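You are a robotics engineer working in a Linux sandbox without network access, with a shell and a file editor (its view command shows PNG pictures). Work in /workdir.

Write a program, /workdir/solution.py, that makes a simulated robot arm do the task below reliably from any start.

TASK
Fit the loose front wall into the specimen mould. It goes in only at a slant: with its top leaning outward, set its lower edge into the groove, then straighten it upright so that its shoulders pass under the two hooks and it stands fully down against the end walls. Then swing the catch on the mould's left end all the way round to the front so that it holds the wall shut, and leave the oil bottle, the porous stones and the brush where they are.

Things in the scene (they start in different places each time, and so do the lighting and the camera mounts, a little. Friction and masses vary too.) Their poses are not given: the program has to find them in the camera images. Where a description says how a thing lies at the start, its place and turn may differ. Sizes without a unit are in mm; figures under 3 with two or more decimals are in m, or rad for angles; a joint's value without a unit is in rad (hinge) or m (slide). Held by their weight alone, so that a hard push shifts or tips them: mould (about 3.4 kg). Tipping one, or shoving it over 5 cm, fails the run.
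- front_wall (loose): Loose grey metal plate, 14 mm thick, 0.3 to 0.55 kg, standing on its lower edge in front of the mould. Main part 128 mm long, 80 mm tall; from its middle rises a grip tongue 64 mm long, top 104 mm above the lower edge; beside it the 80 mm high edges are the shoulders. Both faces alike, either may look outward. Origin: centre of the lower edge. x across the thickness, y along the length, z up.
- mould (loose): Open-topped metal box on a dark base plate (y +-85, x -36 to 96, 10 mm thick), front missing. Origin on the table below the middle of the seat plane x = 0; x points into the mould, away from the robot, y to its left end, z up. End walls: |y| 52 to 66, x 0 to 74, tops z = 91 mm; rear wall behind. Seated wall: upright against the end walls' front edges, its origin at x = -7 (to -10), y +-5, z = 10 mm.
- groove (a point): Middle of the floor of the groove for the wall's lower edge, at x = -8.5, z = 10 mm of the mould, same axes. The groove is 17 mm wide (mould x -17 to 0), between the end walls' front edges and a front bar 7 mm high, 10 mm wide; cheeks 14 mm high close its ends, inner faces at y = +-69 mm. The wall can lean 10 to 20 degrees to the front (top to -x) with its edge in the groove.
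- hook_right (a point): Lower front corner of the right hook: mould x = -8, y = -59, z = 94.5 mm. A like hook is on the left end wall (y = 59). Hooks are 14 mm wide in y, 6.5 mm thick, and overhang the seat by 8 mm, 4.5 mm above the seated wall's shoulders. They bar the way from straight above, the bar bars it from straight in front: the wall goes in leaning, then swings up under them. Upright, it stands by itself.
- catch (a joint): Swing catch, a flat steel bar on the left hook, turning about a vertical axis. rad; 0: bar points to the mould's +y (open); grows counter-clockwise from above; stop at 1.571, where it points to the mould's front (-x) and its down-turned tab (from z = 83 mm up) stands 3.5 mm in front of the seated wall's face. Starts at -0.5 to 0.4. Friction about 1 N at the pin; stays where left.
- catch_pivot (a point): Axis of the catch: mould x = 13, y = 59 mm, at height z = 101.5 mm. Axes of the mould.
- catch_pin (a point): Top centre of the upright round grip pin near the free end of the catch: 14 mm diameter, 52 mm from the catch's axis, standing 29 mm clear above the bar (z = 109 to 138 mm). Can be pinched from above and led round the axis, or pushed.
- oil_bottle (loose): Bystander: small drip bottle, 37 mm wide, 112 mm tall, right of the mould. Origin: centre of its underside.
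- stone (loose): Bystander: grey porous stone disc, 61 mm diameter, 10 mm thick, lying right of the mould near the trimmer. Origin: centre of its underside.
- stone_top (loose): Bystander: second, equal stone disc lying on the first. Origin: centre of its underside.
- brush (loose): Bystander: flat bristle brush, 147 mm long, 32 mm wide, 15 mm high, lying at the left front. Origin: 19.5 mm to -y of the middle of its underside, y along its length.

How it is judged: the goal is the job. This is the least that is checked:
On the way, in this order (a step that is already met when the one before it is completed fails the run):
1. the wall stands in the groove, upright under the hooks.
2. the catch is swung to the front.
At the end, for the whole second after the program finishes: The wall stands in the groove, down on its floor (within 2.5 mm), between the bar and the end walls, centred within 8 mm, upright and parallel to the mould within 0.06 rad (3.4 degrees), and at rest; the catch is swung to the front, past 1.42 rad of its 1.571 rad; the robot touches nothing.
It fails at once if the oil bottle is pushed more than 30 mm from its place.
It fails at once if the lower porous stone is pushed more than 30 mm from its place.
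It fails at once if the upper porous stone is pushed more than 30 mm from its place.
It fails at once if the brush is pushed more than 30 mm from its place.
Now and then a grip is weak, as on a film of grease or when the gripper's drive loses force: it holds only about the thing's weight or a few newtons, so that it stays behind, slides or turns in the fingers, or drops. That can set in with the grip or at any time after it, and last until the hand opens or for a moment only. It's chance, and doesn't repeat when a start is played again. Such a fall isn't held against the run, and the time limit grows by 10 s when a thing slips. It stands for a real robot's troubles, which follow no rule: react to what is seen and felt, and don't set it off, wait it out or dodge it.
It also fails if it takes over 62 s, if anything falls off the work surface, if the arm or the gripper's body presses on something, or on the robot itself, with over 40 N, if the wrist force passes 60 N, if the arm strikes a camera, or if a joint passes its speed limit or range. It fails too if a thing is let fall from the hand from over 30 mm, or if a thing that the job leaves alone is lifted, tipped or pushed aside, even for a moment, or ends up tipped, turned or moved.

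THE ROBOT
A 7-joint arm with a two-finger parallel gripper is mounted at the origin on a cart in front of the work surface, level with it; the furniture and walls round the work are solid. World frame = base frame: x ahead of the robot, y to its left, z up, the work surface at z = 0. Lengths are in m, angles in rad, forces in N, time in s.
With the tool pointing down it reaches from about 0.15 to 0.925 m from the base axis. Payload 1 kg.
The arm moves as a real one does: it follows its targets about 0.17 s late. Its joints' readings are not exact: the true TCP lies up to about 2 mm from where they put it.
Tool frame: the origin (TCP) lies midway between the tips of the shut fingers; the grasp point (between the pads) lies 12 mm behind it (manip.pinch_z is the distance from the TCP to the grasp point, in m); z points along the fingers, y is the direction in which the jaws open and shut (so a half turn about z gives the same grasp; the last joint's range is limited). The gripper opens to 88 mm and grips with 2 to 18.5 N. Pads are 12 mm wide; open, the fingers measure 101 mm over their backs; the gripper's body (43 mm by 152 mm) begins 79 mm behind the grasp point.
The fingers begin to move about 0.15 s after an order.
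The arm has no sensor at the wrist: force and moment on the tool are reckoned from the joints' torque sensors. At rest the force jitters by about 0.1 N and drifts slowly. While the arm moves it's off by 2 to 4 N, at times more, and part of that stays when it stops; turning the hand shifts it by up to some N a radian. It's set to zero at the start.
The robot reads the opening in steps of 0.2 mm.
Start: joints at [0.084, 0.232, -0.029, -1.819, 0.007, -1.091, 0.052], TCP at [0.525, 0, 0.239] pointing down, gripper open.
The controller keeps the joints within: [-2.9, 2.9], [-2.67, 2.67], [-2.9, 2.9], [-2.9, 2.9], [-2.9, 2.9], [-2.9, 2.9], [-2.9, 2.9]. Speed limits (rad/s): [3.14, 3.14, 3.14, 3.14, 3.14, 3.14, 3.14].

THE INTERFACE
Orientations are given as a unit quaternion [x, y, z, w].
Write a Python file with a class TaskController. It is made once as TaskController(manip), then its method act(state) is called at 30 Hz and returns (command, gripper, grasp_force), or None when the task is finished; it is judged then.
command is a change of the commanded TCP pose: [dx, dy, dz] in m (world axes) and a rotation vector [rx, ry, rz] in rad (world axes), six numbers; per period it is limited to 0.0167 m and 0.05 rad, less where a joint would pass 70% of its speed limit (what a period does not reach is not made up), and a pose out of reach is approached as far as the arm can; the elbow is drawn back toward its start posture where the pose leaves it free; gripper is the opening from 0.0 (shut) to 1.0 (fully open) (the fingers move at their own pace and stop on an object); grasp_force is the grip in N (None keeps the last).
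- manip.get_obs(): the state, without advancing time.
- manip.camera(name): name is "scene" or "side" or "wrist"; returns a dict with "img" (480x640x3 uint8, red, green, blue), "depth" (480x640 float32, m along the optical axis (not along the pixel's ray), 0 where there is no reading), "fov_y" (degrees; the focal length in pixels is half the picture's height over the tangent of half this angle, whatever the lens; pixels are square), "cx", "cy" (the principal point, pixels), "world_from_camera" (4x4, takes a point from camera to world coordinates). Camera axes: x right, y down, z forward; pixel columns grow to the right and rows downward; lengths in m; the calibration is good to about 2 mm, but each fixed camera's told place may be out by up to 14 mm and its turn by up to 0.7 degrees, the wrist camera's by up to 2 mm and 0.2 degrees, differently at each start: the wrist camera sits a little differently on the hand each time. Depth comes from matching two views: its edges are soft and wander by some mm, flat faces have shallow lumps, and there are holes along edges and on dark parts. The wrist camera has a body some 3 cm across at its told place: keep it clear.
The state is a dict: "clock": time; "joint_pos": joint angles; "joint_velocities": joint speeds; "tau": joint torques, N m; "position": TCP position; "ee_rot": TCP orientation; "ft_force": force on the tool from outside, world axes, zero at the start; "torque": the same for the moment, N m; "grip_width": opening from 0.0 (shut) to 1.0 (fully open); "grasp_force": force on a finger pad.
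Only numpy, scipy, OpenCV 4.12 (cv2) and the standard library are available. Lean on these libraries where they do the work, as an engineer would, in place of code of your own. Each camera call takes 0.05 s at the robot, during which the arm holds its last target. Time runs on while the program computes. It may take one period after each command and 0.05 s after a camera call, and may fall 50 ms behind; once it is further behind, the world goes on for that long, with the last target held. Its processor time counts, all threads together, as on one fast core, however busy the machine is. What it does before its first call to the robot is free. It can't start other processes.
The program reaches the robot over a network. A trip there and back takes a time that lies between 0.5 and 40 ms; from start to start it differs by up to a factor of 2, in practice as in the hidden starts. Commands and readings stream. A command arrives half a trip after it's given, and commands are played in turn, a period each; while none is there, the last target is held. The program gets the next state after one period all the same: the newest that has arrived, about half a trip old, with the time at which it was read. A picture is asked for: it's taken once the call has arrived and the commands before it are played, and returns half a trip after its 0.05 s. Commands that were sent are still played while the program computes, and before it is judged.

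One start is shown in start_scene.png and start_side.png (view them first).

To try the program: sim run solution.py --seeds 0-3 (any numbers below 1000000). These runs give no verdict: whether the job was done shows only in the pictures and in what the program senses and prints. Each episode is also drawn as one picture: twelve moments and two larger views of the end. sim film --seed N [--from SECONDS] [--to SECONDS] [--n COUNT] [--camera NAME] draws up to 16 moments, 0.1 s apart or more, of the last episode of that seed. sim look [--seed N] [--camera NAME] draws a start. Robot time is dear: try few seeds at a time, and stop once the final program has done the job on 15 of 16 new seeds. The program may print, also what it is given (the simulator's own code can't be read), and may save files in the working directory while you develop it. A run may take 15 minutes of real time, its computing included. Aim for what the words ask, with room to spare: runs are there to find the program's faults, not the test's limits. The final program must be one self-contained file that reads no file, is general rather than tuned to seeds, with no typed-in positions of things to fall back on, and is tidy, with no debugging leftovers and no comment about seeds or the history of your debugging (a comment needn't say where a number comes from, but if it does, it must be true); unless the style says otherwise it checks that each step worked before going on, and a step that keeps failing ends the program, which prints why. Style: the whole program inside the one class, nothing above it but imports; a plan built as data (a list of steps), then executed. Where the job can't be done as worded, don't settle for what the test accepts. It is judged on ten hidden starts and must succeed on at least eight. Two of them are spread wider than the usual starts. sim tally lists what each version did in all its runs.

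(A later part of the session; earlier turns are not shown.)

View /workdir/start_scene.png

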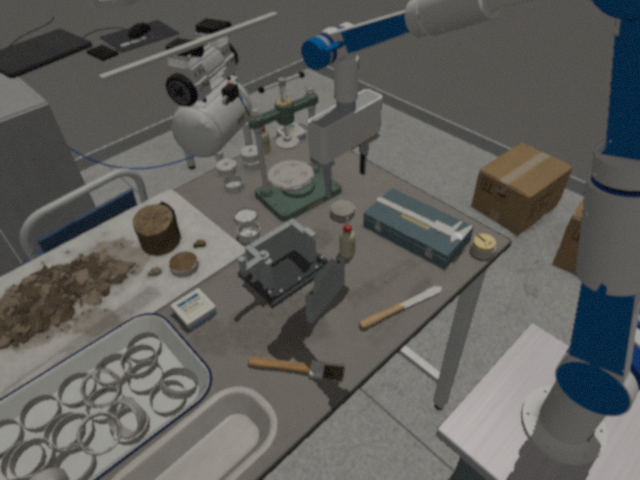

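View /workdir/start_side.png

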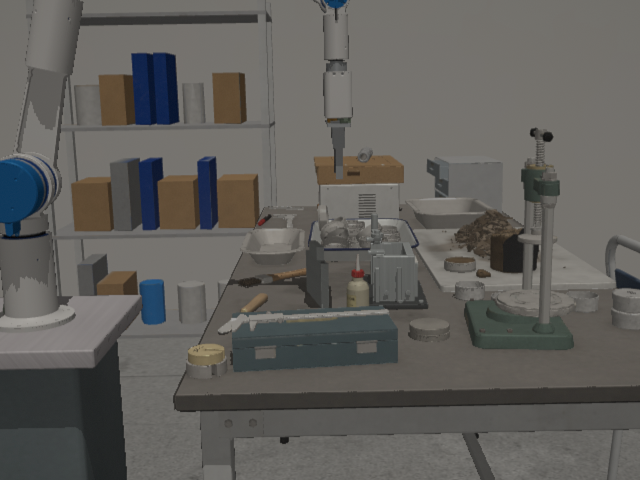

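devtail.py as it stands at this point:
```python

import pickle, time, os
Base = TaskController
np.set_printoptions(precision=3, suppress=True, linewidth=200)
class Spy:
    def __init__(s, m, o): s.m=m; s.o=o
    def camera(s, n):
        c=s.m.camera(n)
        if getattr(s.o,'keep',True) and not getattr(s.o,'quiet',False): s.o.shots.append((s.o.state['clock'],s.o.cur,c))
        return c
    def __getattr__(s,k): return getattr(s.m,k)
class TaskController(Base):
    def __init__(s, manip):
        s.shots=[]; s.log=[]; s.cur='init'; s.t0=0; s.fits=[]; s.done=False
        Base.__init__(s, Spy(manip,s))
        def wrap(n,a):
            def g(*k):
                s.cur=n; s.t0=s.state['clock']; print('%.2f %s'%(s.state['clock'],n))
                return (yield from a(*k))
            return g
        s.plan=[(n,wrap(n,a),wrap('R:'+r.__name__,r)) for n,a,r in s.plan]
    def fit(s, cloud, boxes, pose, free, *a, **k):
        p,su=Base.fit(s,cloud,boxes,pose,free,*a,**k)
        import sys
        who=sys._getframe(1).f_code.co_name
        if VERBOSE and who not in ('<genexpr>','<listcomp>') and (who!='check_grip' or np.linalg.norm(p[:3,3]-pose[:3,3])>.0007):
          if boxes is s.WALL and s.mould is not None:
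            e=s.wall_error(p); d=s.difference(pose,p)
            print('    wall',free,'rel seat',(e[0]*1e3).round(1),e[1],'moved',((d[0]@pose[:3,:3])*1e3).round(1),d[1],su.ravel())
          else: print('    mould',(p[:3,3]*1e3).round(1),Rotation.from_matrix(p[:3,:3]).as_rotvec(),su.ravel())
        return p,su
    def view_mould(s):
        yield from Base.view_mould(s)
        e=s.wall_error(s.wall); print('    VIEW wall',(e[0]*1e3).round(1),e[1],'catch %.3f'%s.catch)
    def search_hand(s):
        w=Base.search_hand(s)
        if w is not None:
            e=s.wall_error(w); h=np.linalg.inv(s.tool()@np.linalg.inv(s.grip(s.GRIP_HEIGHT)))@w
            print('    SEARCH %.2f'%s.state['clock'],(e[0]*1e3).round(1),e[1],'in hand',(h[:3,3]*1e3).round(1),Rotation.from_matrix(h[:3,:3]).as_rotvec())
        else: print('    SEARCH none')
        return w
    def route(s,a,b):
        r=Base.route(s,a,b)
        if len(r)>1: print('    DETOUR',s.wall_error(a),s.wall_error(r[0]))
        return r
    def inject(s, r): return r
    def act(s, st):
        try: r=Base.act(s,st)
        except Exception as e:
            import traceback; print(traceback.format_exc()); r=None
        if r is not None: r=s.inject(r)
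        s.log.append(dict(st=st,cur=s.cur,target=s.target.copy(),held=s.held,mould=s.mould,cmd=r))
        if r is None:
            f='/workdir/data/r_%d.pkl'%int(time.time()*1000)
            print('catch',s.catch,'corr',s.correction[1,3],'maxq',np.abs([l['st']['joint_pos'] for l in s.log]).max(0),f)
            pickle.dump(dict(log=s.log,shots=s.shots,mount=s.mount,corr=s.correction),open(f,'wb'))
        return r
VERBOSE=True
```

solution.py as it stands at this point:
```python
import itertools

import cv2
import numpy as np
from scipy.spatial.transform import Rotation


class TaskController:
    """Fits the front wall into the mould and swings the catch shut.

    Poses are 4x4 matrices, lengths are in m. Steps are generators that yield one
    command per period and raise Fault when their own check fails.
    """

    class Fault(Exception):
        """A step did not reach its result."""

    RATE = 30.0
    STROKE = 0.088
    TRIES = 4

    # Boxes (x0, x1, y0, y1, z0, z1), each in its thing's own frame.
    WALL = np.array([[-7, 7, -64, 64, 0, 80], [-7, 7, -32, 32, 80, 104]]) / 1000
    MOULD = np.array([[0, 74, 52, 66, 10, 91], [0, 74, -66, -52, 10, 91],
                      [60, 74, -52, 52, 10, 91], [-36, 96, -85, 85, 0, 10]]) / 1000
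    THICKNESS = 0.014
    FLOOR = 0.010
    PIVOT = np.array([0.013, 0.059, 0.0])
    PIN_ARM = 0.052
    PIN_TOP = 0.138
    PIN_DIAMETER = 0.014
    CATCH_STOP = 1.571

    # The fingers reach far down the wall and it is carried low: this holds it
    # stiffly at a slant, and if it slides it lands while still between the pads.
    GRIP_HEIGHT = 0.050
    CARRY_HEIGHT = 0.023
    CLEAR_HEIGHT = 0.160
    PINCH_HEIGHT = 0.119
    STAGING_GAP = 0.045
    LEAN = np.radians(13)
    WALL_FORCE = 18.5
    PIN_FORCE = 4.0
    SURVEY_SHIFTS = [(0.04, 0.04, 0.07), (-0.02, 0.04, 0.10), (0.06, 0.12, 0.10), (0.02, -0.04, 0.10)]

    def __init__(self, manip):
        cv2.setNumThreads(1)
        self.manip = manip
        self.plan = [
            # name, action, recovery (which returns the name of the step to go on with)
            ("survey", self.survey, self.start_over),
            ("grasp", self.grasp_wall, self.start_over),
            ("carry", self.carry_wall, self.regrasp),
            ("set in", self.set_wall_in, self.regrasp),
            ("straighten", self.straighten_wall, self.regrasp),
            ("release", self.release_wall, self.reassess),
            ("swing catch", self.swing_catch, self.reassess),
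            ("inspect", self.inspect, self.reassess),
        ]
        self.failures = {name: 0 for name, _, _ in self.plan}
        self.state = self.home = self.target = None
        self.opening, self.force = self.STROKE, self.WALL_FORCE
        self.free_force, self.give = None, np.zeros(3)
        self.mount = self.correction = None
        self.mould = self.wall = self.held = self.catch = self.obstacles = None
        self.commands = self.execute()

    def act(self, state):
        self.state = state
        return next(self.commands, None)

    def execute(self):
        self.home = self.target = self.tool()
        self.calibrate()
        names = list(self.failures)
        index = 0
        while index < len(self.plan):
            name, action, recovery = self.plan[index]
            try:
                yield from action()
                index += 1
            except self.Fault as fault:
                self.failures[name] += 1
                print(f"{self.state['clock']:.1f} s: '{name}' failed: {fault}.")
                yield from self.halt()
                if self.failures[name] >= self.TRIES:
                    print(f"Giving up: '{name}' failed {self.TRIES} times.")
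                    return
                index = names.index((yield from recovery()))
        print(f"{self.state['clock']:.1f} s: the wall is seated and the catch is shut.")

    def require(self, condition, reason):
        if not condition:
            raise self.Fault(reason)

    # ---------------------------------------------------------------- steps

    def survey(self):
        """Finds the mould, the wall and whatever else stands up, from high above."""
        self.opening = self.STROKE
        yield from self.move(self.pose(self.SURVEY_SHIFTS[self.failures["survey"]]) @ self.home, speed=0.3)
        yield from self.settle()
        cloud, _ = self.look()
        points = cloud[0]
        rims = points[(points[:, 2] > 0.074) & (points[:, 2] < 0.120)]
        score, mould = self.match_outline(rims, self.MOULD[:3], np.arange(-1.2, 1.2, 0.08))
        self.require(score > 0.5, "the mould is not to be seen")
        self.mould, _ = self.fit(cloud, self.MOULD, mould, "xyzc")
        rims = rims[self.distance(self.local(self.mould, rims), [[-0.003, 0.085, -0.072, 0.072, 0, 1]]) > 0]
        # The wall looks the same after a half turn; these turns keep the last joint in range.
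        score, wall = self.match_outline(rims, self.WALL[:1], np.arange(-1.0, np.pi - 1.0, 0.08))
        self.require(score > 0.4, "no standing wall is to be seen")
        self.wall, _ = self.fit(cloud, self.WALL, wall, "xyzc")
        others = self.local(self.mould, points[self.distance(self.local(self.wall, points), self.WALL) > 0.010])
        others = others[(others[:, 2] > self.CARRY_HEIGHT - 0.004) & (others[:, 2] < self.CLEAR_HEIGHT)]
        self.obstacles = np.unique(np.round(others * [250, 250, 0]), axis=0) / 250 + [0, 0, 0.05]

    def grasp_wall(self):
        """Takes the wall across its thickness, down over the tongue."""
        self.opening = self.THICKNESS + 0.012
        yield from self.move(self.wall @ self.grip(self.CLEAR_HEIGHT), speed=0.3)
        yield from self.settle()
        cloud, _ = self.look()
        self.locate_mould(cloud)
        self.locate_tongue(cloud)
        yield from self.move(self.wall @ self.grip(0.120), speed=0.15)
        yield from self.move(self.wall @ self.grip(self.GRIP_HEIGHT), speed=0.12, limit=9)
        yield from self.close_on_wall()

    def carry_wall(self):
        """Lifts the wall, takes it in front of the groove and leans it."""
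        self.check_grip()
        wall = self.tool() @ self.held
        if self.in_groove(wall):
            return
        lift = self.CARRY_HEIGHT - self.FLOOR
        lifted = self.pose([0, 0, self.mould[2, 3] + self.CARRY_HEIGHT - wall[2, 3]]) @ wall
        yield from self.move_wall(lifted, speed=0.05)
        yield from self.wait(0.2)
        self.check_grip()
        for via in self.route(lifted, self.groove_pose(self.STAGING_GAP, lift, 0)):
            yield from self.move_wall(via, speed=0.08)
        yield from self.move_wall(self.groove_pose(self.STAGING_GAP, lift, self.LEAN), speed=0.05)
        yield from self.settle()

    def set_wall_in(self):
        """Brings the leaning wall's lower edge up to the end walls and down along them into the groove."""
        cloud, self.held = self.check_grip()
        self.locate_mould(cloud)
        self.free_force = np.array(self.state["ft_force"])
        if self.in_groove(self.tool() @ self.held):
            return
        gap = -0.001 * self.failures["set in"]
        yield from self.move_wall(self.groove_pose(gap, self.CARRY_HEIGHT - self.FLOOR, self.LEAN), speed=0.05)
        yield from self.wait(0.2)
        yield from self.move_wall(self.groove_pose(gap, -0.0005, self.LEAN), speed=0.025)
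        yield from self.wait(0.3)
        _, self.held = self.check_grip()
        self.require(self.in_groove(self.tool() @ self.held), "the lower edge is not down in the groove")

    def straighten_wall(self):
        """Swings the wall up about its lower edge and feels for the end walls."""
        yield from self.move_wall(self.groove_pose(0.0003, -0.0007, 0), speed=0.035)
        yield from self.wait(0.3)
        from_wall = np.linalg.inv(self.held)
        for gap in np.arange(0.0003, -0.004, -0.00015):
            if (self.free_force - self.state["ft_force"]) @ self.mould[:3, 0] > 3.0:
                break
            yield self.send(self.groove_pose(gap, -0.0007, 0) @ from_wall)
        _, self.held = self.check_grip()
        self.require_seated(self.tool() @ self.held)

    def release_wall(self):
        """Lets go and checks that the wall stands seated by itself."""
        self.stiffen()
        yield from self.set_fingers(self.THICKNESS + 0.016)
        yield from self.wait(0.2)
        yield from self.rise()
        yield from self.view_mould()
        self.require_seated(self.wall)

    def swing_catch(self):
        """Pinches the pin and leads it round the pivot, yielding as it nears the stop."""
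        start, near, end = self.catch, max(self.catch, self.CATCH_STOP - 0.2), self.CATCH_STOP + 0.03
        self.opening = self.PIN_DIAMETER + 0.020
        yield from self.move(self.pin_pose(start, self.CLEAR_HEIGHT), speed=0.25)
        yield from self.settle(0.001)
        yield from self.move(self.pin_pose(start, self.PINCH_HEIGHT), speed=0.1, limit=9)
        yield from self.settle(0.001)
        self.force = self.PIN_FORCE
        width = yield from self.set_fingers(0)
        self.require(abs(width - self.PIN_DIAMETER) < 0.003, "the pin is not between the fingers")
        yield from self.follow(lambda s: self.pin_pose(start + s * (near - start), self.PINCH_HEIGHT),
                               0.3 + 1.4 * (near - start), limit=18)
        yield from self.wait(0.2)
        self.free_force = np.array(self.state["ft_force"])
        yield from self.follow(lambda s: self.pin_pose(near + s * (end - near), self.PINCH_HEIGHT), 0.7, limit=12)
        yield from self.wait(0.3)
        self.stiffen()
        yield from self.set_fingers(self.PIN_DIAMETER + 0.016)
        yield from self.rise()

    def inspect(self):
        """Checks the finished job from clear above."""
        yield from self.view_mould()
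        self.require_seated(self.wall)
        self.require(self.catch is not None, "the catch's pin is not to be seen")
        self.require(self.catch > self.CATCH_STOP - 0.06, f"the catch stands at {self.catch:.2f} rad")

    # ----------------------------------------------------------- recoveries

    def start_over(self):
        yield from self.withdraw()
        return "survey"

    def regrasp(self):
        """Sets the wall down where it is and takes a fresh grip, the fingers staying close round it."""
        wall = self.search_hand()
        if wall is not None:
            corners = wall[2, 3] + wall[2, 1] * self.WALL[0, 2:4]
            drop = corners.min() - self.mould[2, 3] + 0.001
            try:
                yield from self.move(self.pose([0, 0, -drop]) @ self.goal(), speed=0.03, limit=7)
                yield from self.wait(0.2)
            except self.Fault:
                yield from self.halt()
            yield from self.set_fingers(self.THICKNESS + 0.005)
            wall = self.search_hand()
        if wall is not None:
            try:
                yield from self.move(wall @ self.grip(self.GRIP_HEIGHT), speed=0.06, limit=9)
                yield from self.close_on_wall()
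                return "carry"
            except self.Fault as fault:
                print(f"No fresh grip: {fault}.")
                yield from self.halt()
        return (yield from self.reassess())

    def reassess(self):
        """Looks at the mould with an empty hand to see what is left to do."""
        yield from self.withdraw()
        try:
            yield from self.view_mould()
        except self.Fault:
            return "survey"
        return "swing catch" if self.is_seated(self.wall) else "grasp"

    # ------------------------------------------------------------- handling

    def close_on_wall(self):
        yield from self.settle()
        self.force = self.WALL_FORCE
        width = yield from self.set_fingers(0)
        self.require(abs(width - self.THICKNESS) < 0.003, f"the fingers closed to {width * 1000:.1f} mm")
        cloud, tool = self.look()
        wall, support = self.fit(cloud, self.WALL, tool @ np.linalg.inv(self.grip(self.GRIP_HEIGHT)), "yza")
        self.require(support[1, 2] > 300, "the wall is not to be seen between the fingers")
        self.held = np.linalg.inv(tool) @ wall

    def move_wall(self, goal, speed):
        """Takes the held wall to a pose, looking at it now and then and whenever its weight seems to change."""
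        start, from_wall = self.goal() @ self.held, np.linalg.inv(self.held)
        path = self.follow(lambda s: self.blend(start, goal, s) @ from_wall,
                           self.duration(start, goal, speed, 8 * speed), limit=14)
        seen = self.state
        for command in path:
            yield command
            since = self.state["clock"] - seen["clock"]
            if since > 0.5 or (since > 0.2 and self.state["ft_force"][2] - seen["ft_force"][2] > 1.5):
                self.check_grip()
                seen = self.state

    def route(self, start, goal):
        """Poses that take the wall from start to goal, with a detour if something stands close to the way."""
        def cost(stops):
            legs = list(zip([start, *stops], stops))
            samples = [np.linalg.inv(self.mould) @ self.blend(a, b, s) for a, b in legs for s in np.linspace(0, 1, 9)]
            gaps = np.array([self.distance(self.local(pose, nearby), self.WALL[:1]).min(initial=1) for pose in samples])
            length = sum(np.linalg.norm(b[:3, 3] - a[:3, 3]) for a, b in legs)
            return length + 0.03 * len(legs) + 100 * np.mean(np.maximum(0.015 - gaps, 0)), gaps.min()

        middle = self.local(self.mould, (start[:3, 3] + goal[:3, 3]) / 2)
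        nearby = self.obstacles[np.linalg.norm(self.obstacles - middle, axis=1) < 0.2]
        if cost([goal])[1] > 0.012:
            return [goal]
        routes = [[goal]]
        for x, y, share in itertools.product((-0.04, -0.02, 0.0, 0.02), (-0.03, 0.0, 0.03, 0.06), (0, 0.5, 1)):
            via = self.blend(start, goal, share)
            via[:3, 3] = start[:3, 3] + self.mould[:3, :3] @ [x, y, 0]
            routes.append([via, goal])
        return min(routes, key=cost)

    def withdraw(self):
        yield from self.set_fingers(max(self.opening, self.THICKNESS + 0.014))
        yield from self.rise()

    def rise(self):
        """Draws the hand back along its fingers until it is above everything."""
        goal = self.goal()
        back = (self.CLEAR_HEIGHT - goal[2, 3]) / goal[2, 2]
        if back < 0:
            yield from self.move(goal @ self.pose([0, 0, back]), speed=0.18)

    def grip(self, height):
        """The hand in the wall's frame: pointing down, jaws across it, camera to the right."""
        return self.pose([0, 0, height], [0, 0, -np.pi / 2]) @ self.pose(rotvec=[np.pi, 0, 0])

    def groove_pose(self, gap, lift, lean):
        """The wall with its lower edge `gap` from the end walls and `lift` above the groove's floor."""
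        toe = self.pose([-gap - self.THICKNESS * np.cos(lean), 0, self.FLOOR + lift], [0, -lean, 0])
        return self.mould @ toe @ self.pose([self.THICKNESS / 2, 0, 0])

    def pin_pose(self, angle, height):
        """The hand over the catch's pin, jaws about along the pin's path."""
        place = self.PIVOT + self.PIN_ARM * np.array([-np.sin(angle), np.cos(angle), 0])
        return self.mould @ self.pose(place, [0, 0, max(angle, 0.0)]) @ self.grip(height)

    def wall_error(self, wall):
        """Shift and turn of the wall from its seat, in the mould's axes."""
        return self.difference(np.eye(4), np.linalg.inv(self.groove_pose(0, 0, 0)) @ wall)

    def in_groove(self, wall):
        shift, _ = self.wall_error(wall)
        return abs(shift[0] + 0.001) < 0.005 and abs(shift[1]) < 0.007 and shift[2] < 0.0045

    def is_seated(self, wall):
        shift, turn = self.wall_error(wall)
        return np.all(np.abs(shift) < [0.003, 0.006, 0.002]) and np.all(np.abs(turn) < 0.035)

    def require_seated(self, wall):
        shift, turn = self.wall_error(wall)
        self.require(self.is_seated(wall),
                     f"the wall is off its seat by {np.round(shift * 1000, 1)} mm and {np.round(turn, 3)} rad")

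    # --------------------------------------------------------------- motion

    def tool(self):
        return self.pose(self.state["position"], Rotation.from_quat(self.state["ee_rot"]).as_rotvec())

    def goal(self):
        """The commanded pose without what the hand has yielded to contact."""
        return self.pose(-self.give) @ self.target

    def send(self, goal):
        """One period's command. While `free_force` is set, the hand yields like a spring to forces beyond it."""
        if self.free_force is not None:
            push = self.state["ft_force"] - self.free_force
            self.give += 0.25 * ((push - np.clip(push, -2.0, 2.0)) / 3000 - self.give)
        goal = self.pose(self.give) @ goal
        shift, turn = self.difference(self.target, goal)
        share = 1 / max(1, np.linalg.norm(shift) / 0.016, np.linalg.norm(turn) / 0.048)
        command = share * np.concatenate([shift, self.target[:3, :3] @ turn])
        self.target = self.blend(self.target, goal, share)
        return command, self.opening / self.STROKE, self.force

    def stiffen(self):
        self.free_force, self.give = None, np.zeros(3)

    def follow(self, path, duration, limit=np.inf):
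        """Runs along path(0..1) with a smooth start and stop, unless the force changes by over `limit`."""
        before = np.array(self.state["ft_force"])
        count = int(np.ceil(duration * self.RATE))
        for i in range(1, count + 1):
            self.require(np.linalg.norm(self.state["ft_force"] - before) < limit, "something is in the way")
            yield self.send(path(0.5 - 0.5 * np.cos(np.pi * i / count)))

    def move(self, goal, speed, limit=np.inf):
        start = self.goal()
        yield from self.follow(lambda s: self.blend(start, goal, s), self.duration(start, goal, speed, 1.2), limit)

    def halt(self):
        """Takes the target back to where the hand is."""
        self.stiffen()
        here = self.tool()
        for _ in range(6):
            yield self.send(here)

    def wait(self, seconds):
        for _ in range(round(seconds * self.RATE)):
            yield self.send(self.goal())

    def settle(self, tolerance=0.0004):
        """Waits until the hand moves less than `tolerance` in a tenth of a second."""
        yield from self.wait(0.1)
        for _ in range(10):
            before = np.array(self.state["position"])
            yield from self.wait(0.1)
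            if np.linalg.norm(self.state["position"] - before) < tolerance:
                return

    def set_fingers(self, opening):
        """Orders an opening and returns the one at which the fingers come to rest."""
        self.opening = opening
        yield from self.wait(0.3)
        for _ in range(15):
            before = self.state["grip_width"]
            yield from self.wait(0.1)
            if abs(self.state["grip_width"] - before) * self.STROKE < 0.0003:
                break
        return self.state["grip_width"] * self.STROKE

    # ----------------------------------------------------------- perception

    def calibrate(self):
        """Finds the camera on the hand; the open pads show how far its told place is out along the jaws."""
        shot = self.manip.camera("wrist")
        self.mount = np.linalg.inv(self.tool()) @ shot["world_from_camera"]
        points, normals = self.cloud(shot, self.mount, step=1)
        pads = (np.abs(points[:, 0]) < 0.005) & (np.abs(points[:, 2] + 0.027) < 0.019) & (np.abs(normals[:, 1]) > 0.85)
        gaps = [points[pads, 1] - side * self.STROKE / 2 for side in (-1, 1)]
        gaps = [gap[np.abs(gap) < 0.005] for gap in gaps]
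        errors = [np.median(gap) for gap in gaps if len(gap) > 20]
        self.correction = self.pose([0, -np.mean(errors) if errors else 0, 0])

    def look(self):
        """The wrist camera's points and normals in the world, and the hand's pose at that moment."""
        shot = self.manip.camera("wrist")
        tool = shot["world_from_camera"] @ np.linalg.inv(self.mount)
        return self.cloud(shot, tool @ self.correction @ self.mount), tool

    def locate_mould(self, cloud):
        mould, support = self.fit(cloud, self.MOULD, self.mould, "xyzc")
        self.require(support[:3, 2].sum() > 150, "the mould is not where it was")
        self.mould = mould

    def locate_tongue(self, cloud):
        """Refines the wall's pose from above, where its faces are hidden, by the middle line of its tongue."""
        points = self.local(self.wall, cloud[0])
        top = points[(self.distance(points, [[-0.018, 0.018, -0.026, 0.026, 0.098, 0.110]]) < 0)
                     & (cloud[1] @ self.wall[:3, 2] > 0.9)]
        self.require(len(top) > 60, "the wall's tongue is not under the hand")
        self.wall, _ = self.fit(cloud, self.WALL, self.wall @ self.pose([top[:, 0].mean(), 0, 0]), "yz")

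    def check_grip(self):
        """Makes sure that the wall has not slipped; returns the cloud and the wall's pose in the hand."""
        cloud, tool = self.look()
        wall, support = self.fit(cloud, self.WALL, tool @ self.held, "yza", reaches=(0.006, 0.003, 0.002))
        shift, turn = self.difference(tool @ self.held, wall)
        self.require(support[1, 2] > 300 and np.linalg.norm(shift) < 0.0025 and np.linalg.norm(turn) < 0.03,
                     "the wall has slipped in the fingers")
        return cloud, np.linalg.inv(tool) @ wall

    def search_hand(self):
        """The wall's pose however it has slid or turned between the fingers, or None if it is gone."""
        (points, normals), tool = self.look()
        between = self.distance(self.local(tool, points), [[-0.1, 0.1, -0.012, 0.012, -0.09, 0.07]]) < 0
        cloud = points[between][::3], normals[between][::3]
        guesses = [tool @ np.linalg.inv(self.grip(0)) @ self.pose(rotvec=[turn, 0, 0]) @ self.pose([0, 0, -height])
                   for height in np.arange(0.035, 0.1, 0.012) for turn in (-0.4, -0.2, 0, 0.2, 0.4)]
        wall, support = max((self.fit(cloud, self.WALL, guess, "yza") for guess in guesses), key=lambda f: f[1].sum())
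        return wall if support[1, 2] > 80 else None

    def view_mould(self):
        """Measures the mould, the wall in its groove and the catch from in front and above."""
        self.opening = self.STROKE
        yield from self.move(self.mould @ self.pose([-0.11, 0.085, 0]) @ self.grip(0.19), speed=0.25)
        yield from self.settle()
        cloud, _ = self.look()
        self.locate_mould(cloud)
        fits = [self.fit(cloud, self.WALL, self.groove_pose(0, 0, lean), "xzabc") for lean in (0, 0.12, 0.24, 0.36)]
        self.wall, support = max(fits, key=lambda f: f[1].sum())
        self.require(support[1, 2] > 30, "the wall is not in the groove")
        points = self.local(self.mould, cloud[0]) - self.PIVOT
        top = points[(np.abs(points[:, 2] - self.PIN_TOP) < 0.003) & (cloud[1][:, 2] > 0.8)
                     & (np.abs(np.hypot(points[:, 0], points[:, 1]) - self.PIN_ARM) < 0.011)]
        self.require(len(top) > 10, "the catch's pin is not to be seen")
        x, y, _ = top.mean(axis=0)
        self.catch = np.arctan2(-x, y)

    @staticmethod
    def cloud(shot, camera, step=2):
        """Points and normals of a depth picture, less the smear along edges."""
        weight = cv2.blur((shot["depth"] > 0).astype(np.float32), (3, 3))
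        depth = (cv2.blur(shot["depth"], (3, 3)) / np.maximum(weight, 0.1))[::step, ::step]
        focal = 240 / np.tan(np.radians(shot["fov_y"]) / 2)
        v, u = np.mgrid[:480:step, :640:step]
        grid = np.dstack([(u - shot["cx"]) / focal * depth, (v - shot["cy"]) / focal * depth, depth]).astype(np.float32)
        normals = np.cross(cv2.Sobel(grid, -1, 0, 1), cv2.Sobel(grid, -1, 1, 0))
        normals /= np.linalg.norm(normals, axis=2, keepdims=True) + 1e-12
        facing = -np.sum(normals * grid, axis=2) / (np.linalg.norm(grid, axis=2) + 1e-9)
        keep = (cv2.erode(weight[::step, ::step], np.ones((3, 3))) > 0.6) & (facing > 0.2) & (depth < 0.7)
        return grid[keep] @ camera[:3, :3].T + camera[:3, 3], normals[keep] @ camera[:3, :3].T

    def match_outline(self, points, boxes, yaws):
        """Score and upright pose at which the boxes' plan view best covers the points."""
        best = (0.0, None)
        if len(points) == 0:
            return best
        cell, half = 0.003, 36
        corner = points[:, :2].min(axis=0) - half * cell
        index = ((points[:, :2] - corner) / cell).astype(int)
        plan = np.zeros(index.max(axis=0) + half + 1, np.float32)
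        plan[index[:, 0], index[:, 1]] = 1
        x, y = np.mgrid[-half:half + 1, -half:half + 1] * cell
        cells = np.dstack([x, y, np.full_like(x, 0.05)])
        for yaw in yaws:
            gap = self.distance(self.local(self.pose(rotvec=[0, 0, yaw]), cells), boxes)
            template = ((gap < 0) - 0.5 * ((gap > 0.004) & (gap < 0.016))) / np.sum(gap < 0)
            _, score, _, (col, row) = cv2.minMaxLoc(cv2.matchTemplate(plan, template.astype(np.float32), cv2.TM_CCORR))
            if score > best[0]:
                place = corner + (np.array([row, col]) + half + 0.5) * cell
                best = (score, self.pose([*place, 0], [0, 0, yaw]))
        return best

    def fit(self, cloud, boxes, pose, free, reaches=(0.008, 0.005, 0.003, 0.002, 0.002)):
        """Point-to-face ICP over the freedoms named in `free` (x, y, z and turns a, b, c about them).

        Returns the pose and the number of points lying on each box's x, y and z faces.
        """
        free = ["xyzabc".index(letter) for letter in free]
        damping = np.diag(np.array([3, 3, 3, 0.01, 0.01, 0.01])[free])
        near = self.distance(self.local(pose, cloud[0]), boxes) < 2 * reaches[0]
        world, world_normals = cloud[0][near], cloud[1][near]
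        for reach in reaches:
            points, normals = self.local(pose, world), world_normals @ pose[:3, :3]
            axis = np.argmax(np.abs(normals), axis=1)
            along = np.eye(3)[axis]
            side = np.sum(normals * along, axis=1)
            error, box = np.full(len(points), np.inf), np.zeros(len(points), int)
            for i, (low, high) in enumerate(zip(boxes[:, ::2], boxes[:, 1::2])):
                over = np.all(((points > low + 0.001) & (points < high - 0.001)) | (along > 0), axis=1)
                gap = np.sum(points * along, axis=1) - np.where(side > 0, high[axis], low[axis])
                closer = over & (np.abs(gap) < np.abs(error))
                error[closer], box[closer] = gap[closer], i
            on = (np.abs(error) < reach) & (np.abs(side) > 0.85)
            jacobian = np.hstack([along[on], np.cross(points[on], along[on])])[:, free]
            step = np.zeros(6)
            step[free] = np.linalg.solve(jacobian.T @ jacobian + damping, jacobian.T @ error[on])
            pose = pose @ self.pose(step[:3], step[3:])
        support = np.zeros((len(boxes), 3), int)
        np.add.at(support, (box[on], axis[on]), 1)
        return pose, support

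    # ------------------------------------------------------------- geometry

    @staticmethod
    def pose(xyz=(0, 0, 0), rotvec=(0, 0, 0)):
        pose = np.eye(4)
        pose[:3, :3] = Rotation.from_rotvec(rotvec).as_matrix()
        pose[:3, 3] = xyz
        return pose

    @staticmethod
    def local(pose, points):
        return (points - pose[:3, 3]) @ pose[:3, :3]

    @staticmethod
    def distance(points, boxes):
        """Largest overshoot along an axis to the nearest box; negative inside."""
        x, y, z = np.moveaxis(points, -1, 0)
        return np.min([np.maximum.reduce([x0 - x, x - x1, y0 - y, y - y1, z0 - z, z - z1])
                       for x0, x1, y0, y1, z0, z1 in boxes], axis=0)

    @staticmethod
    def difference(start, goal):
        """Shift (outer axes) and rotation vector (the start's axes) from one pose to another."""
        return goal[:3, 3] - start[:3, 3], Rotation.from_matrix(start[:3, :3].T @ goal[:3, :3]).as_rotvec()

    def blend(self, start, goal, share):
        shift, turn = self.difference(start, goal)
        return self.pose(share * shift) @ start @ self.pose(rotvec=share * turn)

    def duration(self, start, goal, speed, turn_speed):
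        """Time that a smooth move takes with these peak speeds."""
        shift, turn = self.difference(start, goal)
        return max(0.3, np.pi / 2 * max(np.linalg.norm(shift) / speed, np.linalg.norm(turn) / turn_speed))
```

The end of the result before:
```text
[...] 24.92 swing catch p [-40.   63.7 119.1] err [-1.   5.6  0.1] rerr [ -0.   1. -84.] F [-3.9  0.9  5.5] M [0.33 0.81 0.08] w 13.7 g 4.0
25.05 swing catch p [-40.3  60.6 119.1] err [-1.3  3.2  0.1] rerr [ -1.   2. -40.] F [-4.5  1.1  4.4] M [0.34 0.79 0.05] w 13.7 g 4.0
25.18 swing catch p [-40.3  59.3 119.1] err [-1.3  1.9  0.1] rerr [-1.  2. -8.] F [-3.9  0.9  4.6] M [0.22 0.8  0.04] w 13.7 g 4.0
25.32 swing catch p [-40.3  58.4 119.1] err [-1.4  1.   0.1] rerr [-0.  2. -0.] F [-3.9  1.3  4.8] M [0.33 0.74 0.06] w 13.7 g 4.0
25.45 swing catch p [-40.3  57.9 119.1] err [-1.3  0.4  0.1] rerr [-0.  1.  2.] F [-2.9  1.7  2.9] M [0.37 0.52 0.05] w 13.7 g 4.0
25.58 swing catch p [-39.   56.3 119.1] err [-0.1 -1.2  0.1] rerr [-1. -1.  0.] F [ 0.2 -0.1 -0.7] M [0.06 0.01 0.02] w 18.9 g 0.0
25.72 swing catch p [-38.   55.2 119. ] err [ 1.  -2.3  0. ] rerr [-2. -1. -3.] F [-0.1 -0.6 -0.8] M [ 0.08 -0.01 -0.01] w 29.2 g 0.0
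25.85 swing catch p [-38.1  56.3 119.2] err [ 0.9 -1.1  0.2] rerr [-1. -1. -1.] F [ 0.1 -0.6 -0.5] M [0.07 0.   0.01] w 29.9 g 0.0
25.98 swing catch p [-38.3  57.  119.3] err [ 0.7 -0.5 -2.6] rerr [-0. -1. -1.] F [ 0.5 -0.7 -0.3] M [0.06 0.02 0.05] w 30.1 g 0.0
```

```bash
cd /workdir; python3 - <<'E'
s=open('solution.py').read()
s=s.replace("reaches=(0.008, 0.005, 0.003, 0.002, 0.002)):","reaches=(0.014, 0.008, 0.004, 0.002, 0.002)):")
s=s.replace("< 2 * reaches[0]","< reaches[0] + 0.004")
s=s.replace("for lean in (0, 0.12, 0.24, 0.36)]","for lean in (0, 0.25)]")
s=s.replace("""        self.require(self.catch is not None, "the catch's pin is not to be seen")\n""","")
open('solution.py','w').write(s)
s=open('devtail.py').read()
s=s.replace("'<listcomp>')","'<listcomp>','view_mould')")
open('devtail.py','w').write(s)
E
cat solution.py devtail.py > dev.py; sim run dev.py --seeds 3-8 | cut -c1-170
```

```text
seed 3: ran (31.29 s, 0.15 s of it while the program computed)
  peaks (forces smoothed over 0.04 s; joint_speed as a share of its limit): {'wrist_N': 4.76, 'joint_speed': 0.38}
  printed:
    0.00 survey
        mould [561.1 140.8   3.3] [0.    0.    0.136] [   0  354   99    0   26   89   17    0  175   24   46 1493]
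        wall xyzc rel seat [-123.7 -126.8   -9.8] [ 0.     0.    -0.434] moved [-3.3 -0.6  3.5] [ 0.     0.    -0.018] [607   7  47 125   7  68]
    1.02 grasp
        mould [565.5 139.8   2.5] [0.    0.    0.144] [   0    0    0  126  530  159   87    0   70  100  129 1077]
        wall yz rel seat [-125.1 -125.9  -10.3] [ 0.     0.    -0.442] moved [ 0.   0.1 -1.3] [0. 0. 0.] [ 11   2 202   1  21 360]
        wall yza rel seat [-124.9 -126.5  -10.6] [-0.001  0.001 -0.442] moved [-0.  -0.5 -0.5] [ 0.  0. -0.] [  24   11  775   46  254 1557]
    6.20 carry
    12.11 set in
        mould [564.  139.4   1.7] [0.   0.   0.14] [ 206 2081  284  336   92  530 4123    0  864  177  189 4599]
    15.24 straighten
    17.40 release
        mould [563.1 139.7   2. ] [0.   0.   0.14] [   0   74  171    0  256  263 2323    0  614  176   16  713]
        VIEW wall [-0.1  0.   0. ] [0.001 0.005 0.   ] catch 0.201
    20.51 swing catch
    27.35 inspect
        mould [563.1 139.7   2. ] [0.    0.    0.144] [   0   57  174    0  309  246 2334    0  640  161    1  678]
        VIEW wall [-0.3 -0.  -0. ] [ 0.002  0.005 -0.003] catch 1.589
    29.9 s: the wall is seated and the catch is shut.
    catch 1.5890385824660007 corr 0.0004099389647889036 maxq [0.644 0.522 0.224 2.14  0.092 1.263 1.935] /workdir/data/r_1799217682878.pkl
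seed 4: ran (28.96 s, 0.2 s of it while the program computed)
  peaks (forces smoothed over 0.04 s; joint_speed as a share of its limit): {'wrist_N': 5.91, 'joint_speed': 0.38}
  printed:
    0.00 survey
        mould [572.8 115.4  -0.4] [0.    0.    0.095] [   0  296   97    0    5   84    8    0  177   20   20 1566]
        wall xyzc rel seat [-111.4  -61.1   -9.5] [ 0.     0.    -0.179] moved [-4.  -5.9  0.1] [ 0.     0.    -0.043] [665   0  64 126   3  71]
    1.01 grasp
        mould [575.4 115.3  -0.8] [0.    0.    0.085] [  63  964  154  126  373  209 1690    0  420  158  139 2286]
        wall yz rel seat [-109.5  -60.7   -9.7] [ 0.     0.    -0.169] moved [-0.   2.  -0.7] [0. 0. 0.] [  6   4 212   2  25 338]
        wall yza rel seat [-109.1  -61.1   -9.9] [ 0.     0.001 -0.169] moved [-0.  -0.3 -0.4] [ 0.002  0.    -0.   ] [   9   20  758   26  255 1501]
    5.93 carry
    10.49 set in
        mould [575.7 114.9  -1.1] [0.    0.    0.086] [ 192 2082  267  344   75  503 4199    0  851  214  212 4628]
    13.63 straighten
    15.51 release
        mould [574.4 114.9  -1.2] [0.    0.    0.085] [   0   62  174    0  285  220 2327    0  641  166    7  785]
        VIEW wall [-0.4  0.   0.2] [0.002 0.007 0.005] catch 0.332
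    18.45 swing catch
    24.98 inspect
        mould [574.3 115.1  -1.2] [0.    0.    0.083] [   0   57  171    0  291  252 2307    0  660  210    0  727]
        VIEW wall [-0.4  0.   0.1] [-0.     0.008  0.009] catch 1.599
    27.5 s: the wall is seated and the catch is shut.
    catch 1.5994424196690562 corr 0.000493386698969497 maxq [0.598 0.532 0.189 2.125 0.091 1.263 1.942] /workdir/data/r_1799217681794.pkl
seed 5: ran (27.42 s, 0.05 s of it while the program computed)
  peaks (forces smoothed over 0.04 s; joint_speed as a share of its limit): {'wrist_N': 0.66, 'joint_speed': 0.35}
  printed:
    0.00 survey
        mould [597.5 140.3  -2.3] [ 0.     0.    -0.034] [   0  364   93    0    9  100   19    0  223   10   29 1536]
        wall xyzc rel seat [-119.6 -153.5   -9.1] [ 0.     0.    -0.427] moved [-3.2  0.6 -1.3] [ 0.     0.    -0.021] [479  11  53 111  12  71]
    1.02 grasp
        mould [601.4 138.4  -1.8] [ 0.     0.    -0.028] [  0   0   0  76 319   0   0   0   0  85 100 624]
    4.2 s: 'grasp' failed: the mould is not where it was.
    4.45 R:start_over
    5.15 survey
        mould [597.5 140.1  -2.3] [ 0.     0.    -0.034] [   2  361   94    0   20  106   18    0  213   12   32 1519]
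        wall xyzc rel seat [-119.5 -153.2   -9.2] [ 0.     0.    -0.432] moved [-2.9  0.5 -1.5] [ 0.     0.    -0.026] [472  13  55 104  12  77]
    8.12 grasp
        mould [601.1 138.6  -1.9] [ 0.     0.    -0.034] [  0   0   0  78 305   0   0   0   0  85 115 611]
    11.4 s: 'grasp' failed: the mould is not where it was.
    11.65 R:start_over
    12.35 survey
        mould [596.7 140.4  -2.4] [ 0.    0.   -0.04] [   1  364   90    0   11  110   23    0  213    9   39 1517]
        wall xyzc rel seat [-117.9 -154.2   -9. ] [ 0.     0.    -0.415] moved [-3.1  0.5 -1.4] [ 0.     0.    -0.015] [480  13  49 112  11  72]
    15.35 grasp
        mould [601.1 138.4  -1.9] [ 0.    0.   -0.03] [  0   0   0  80 320   5   0   0   0  86  64 617]
    18.6 s: 'grasp' failed: the mould is not where it was.
    18.88 R:start_over
    19.58 survey
        mould [598.9 140.4  -2.3] [ 0.     0.    -0.042] [   0  362   97    0   19  103   18    0  206    5   35 1507]
        wall xyzc rel seat [-119.6 -154.5   -9.2] [ 0.     0.    -0.419] moved [-2.7  0.1 -1.5] [ 0.     0.    -0.021] [479   9  49 103  12  76]
    22.55 grasp
        mould [601.5 138.8  -1.9] [ 0.     0.    -0.039] [  0   0   0  75 311   0   0   0   0  85  94 602]
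    25.8 s: 'grasp' failed: the mould is not where it was.
    Giving up: 'grasp' failed 4 times.
    catch None corr -0.00016825379981784752 maxq [0.265 0.257 0.244 2.021 0.078 1.262 2.046] /workdir/data/r_1799217671234.pkl
seed 6: ran (28.87 s, 0.14 s of it while the program computed)
  peaks (forces smoothed over 0.04 s; joint_speed as a share of its limit): {'wrist_N': 6.96, 'joint_speed': 0.4}
  printed:
    0.00 survey
        mould [560.6 151.1   3. ] [0.    0.    0.019] [   0  352   89    0   27   96   18    0  174   55   38 1498]
        wall xyzc rel seat [-89.5 -40.3  -9.4] [ 0.     0.    -0.174] moved [-3.1 -1.   3.5] [ 0.     0.    -0.035] [697   0  58 129   3  58]
    1.02 grasp
        mould [564.6 150.8   2.3] [0.    0.    0.016] [  75 1026  148  105  154  257 1723    0  458  162  125 2491]
        wall yz rel seat [-89.8 -41.   -9.8] [ 0.     0.    -0.171] moved [ 0.  -0.1 -1.1] [0. 0. 0.] [  6   3 221   7  36 372]
        wall yza rel seat [-89.2 -40.9 -10. ] [-0.001  0.001 -0.171] moved [-0.   0.2 -0.4] [ 0. -0. -0.] [  19   11  774   16  250 1560]
    6.02 carry
    9.91 set in
        mould [564.2 150.3   2. ] [0.    0.    0.017] [ 204 2083  293  346   69  533 4149    0  878  187  195 4641]
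    13.09 straighten
    15.29 release
        mould [563.4 150.7   2.1] [0.    0.    0.015] [   0   71  154    0  299  226 2304    0  661  203    7  749]
        VIEW wall [-0.4  0.   0. ] [0.001 0.007 0.001] catch 0.310
    18.24 swing catch
    24.89 inspect
        mould [563.3 150.5   2.2] [0.    0.    0.021] [   0   65  160    0  236  243 2310    0  659  178    0  684]
        VIEW wall [-0.1 -0.   0. ] [ 0.001  0.005 -0.005] catch 1.595
    27.4 s: the wall is seated and the catch is shut.
    catch 1.5953284637298006 corr -0.00011339391961736646 maxq [0.677 0.525 0.183 2.12  0.095 1.262 2.094] /workdir/data/r_1799217681860.pkl
seed 7: ran (30.0 s)
  peaks (forces smoothed over 0.04 s; joint_speed as a share of its limit): {'wrist_N': 6.04, 'joint_speed': 0.38}
  printed:
    0.00 survey
        mould [579.7 173.7  -0.1] [ 0.     0.    -0.059] [   0  404  110    0   59   98   17    0  184   38   62 1478]
        wall xyzc rel seat [ -87.  -130.4   -9.1] [0.    0.    0.184] moved [-2.   3.6  0.7] [0.    0.    0.005] [614   2  57 118   3  78]
    0.97 grasp
        mould [583.8 175.2   0.2] [ 0.     0.    -0.071] [  17 1326  140   57  877  237 1014    0  438  101  110 1655]
        wall yz rel seat [ -85.9 -131.7   -9.6] [0.    0.    0.196] moved [-0.   0.9 -0.2] [0. 0. 0.] [  8   7 210   1  35 350]
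        wall yza rel seat [ -85.5 -132.1   -9.2] [0.004 0.001 0.196] moved [ 0.  -0.3  0.2] [ 0.005  0.    -0.   ] [   5    9  798   50  264 1614]
    5.70 carry
    11.38 set in
        mould [584.1 173.9   0.2] [ 0.     0.    -0.072] [ 220 2084  296  376   73  531 4377    0  896  173  209 4763]
    14.58 straighten
    16.51 release
        mould [583.1 173.4  -0.3] [ 0.     0.    -0.071] [   0   54  191    0  267  196 2284    0  654  169   13  728]
        VIEW wall [-0.5  0.   0.4] [0.    0.005 0.003] catch 0.353
    19.56 swing catch
    26.10 inspect
        mould [583.  173.6  -0.3] [ 0.     0.    -0.075] [   0   52  170    0  211  228 2290    0  675  167    0  700]
        VIEW wall [-0.2  0.   0.4] [0.    0.003 0.003] catch 1.586
    28.6 s: the wall is seated and the catch is shut.
    catch 1.5862027758434685 corr 0.0010435246389842341 maxq [0.697 0.562 0.199 2.073 0.114 1.262 2.213] /workdir/data/r_1799217705362.pkl
seed 8: ran (30.66 s, 0.06 s of it while the program computed)
  peaks (forces smoothed over 0.04 s; joint_speed as a share of its limit): {'wrist_N': 7.87, 'joint_speed': 0.38}
  printed:
    0.00 survey
        mould [561.8 133.6  -1.5] [0.    0.    0.267] [   0  333   82    0   26   85   17    0  194    6   46 1406]
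        wall xyzc rel seat [-141.4 -106.3   -8.9] [ 0.     0.    -0.357] moved [-3.7  1.7 -0.4] [ 0.    0.   -0.05] [673   4  57 138   4  90]
    0.96 grasp
        mould [567.5 135.   -1. ] [0.    0.    0.259] [   0    0    0  155  478  164  934    0  175   95  118 1583]
        wall yz rel seat [-141.2 -108.8   -9.1] [ 0.     0.    -0.349] moved [-0.   0.4  0.3] [0. 0. 0.] [  1   2 213   2  43 352]
        wall yza rel seat [-140.8 -108.9   -8.4] [ 0.003  0.    -0.348] moved [0.  0.1 0.5] [ 0.004 -0.     0.   ] [   9   12  784   36  269 1613]
    5.87 carry
    11.51 set in
        mould [565.5 134.3  -0.7] [0.    0.    0.261] [ 211 2130  289  362   70  530 4343    0  898   71  206 4728]
    14.67 straighten
    16.55 release
        mould [564.4 133.   -1.5] [0.    0.    0.263] [   0   57  169    0  367  189 2329    0  680  181   15  770]
        VIEW wall [-0.8  0.   0.6] [0.001 0.008 0.003] catch -0.133
    19.48 swing catch
    26.72 inspect
        mould [564.5 132.9  -1.5] [0.    0.    0.265] [   0   59  188    0  326  250 2347    0  673  174    0  701]
        VIEW wall [-0.6 -0.   0.6] [0.002 0.005 0.   ] catch 1.574
    29.2 s: the wall is seated and the catch is shut.
    catch 1.5744697365700664 corr 0.001180915405009697 maxq [0.61  0.524 0.213 2.144 0.095 1.262 1.784] /workdir/data/r_1799217720268.pkl
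seed 3 drawn, picture: /workdir/pics/film_13_3.png
seed 4 drawn, picture: /workdir/pics/film_13_4.png
seed 5 drawn, picture: /workdir/pics/film_13_5.png
seed 6 drawn, picture: /workdir/pics/film_13_6.png
seed 7 drawn, picture: /workdir/pics/film_13_7.png
seed 8 drawn, picture: /workdir/pics/film_13_8.png
6 run
```

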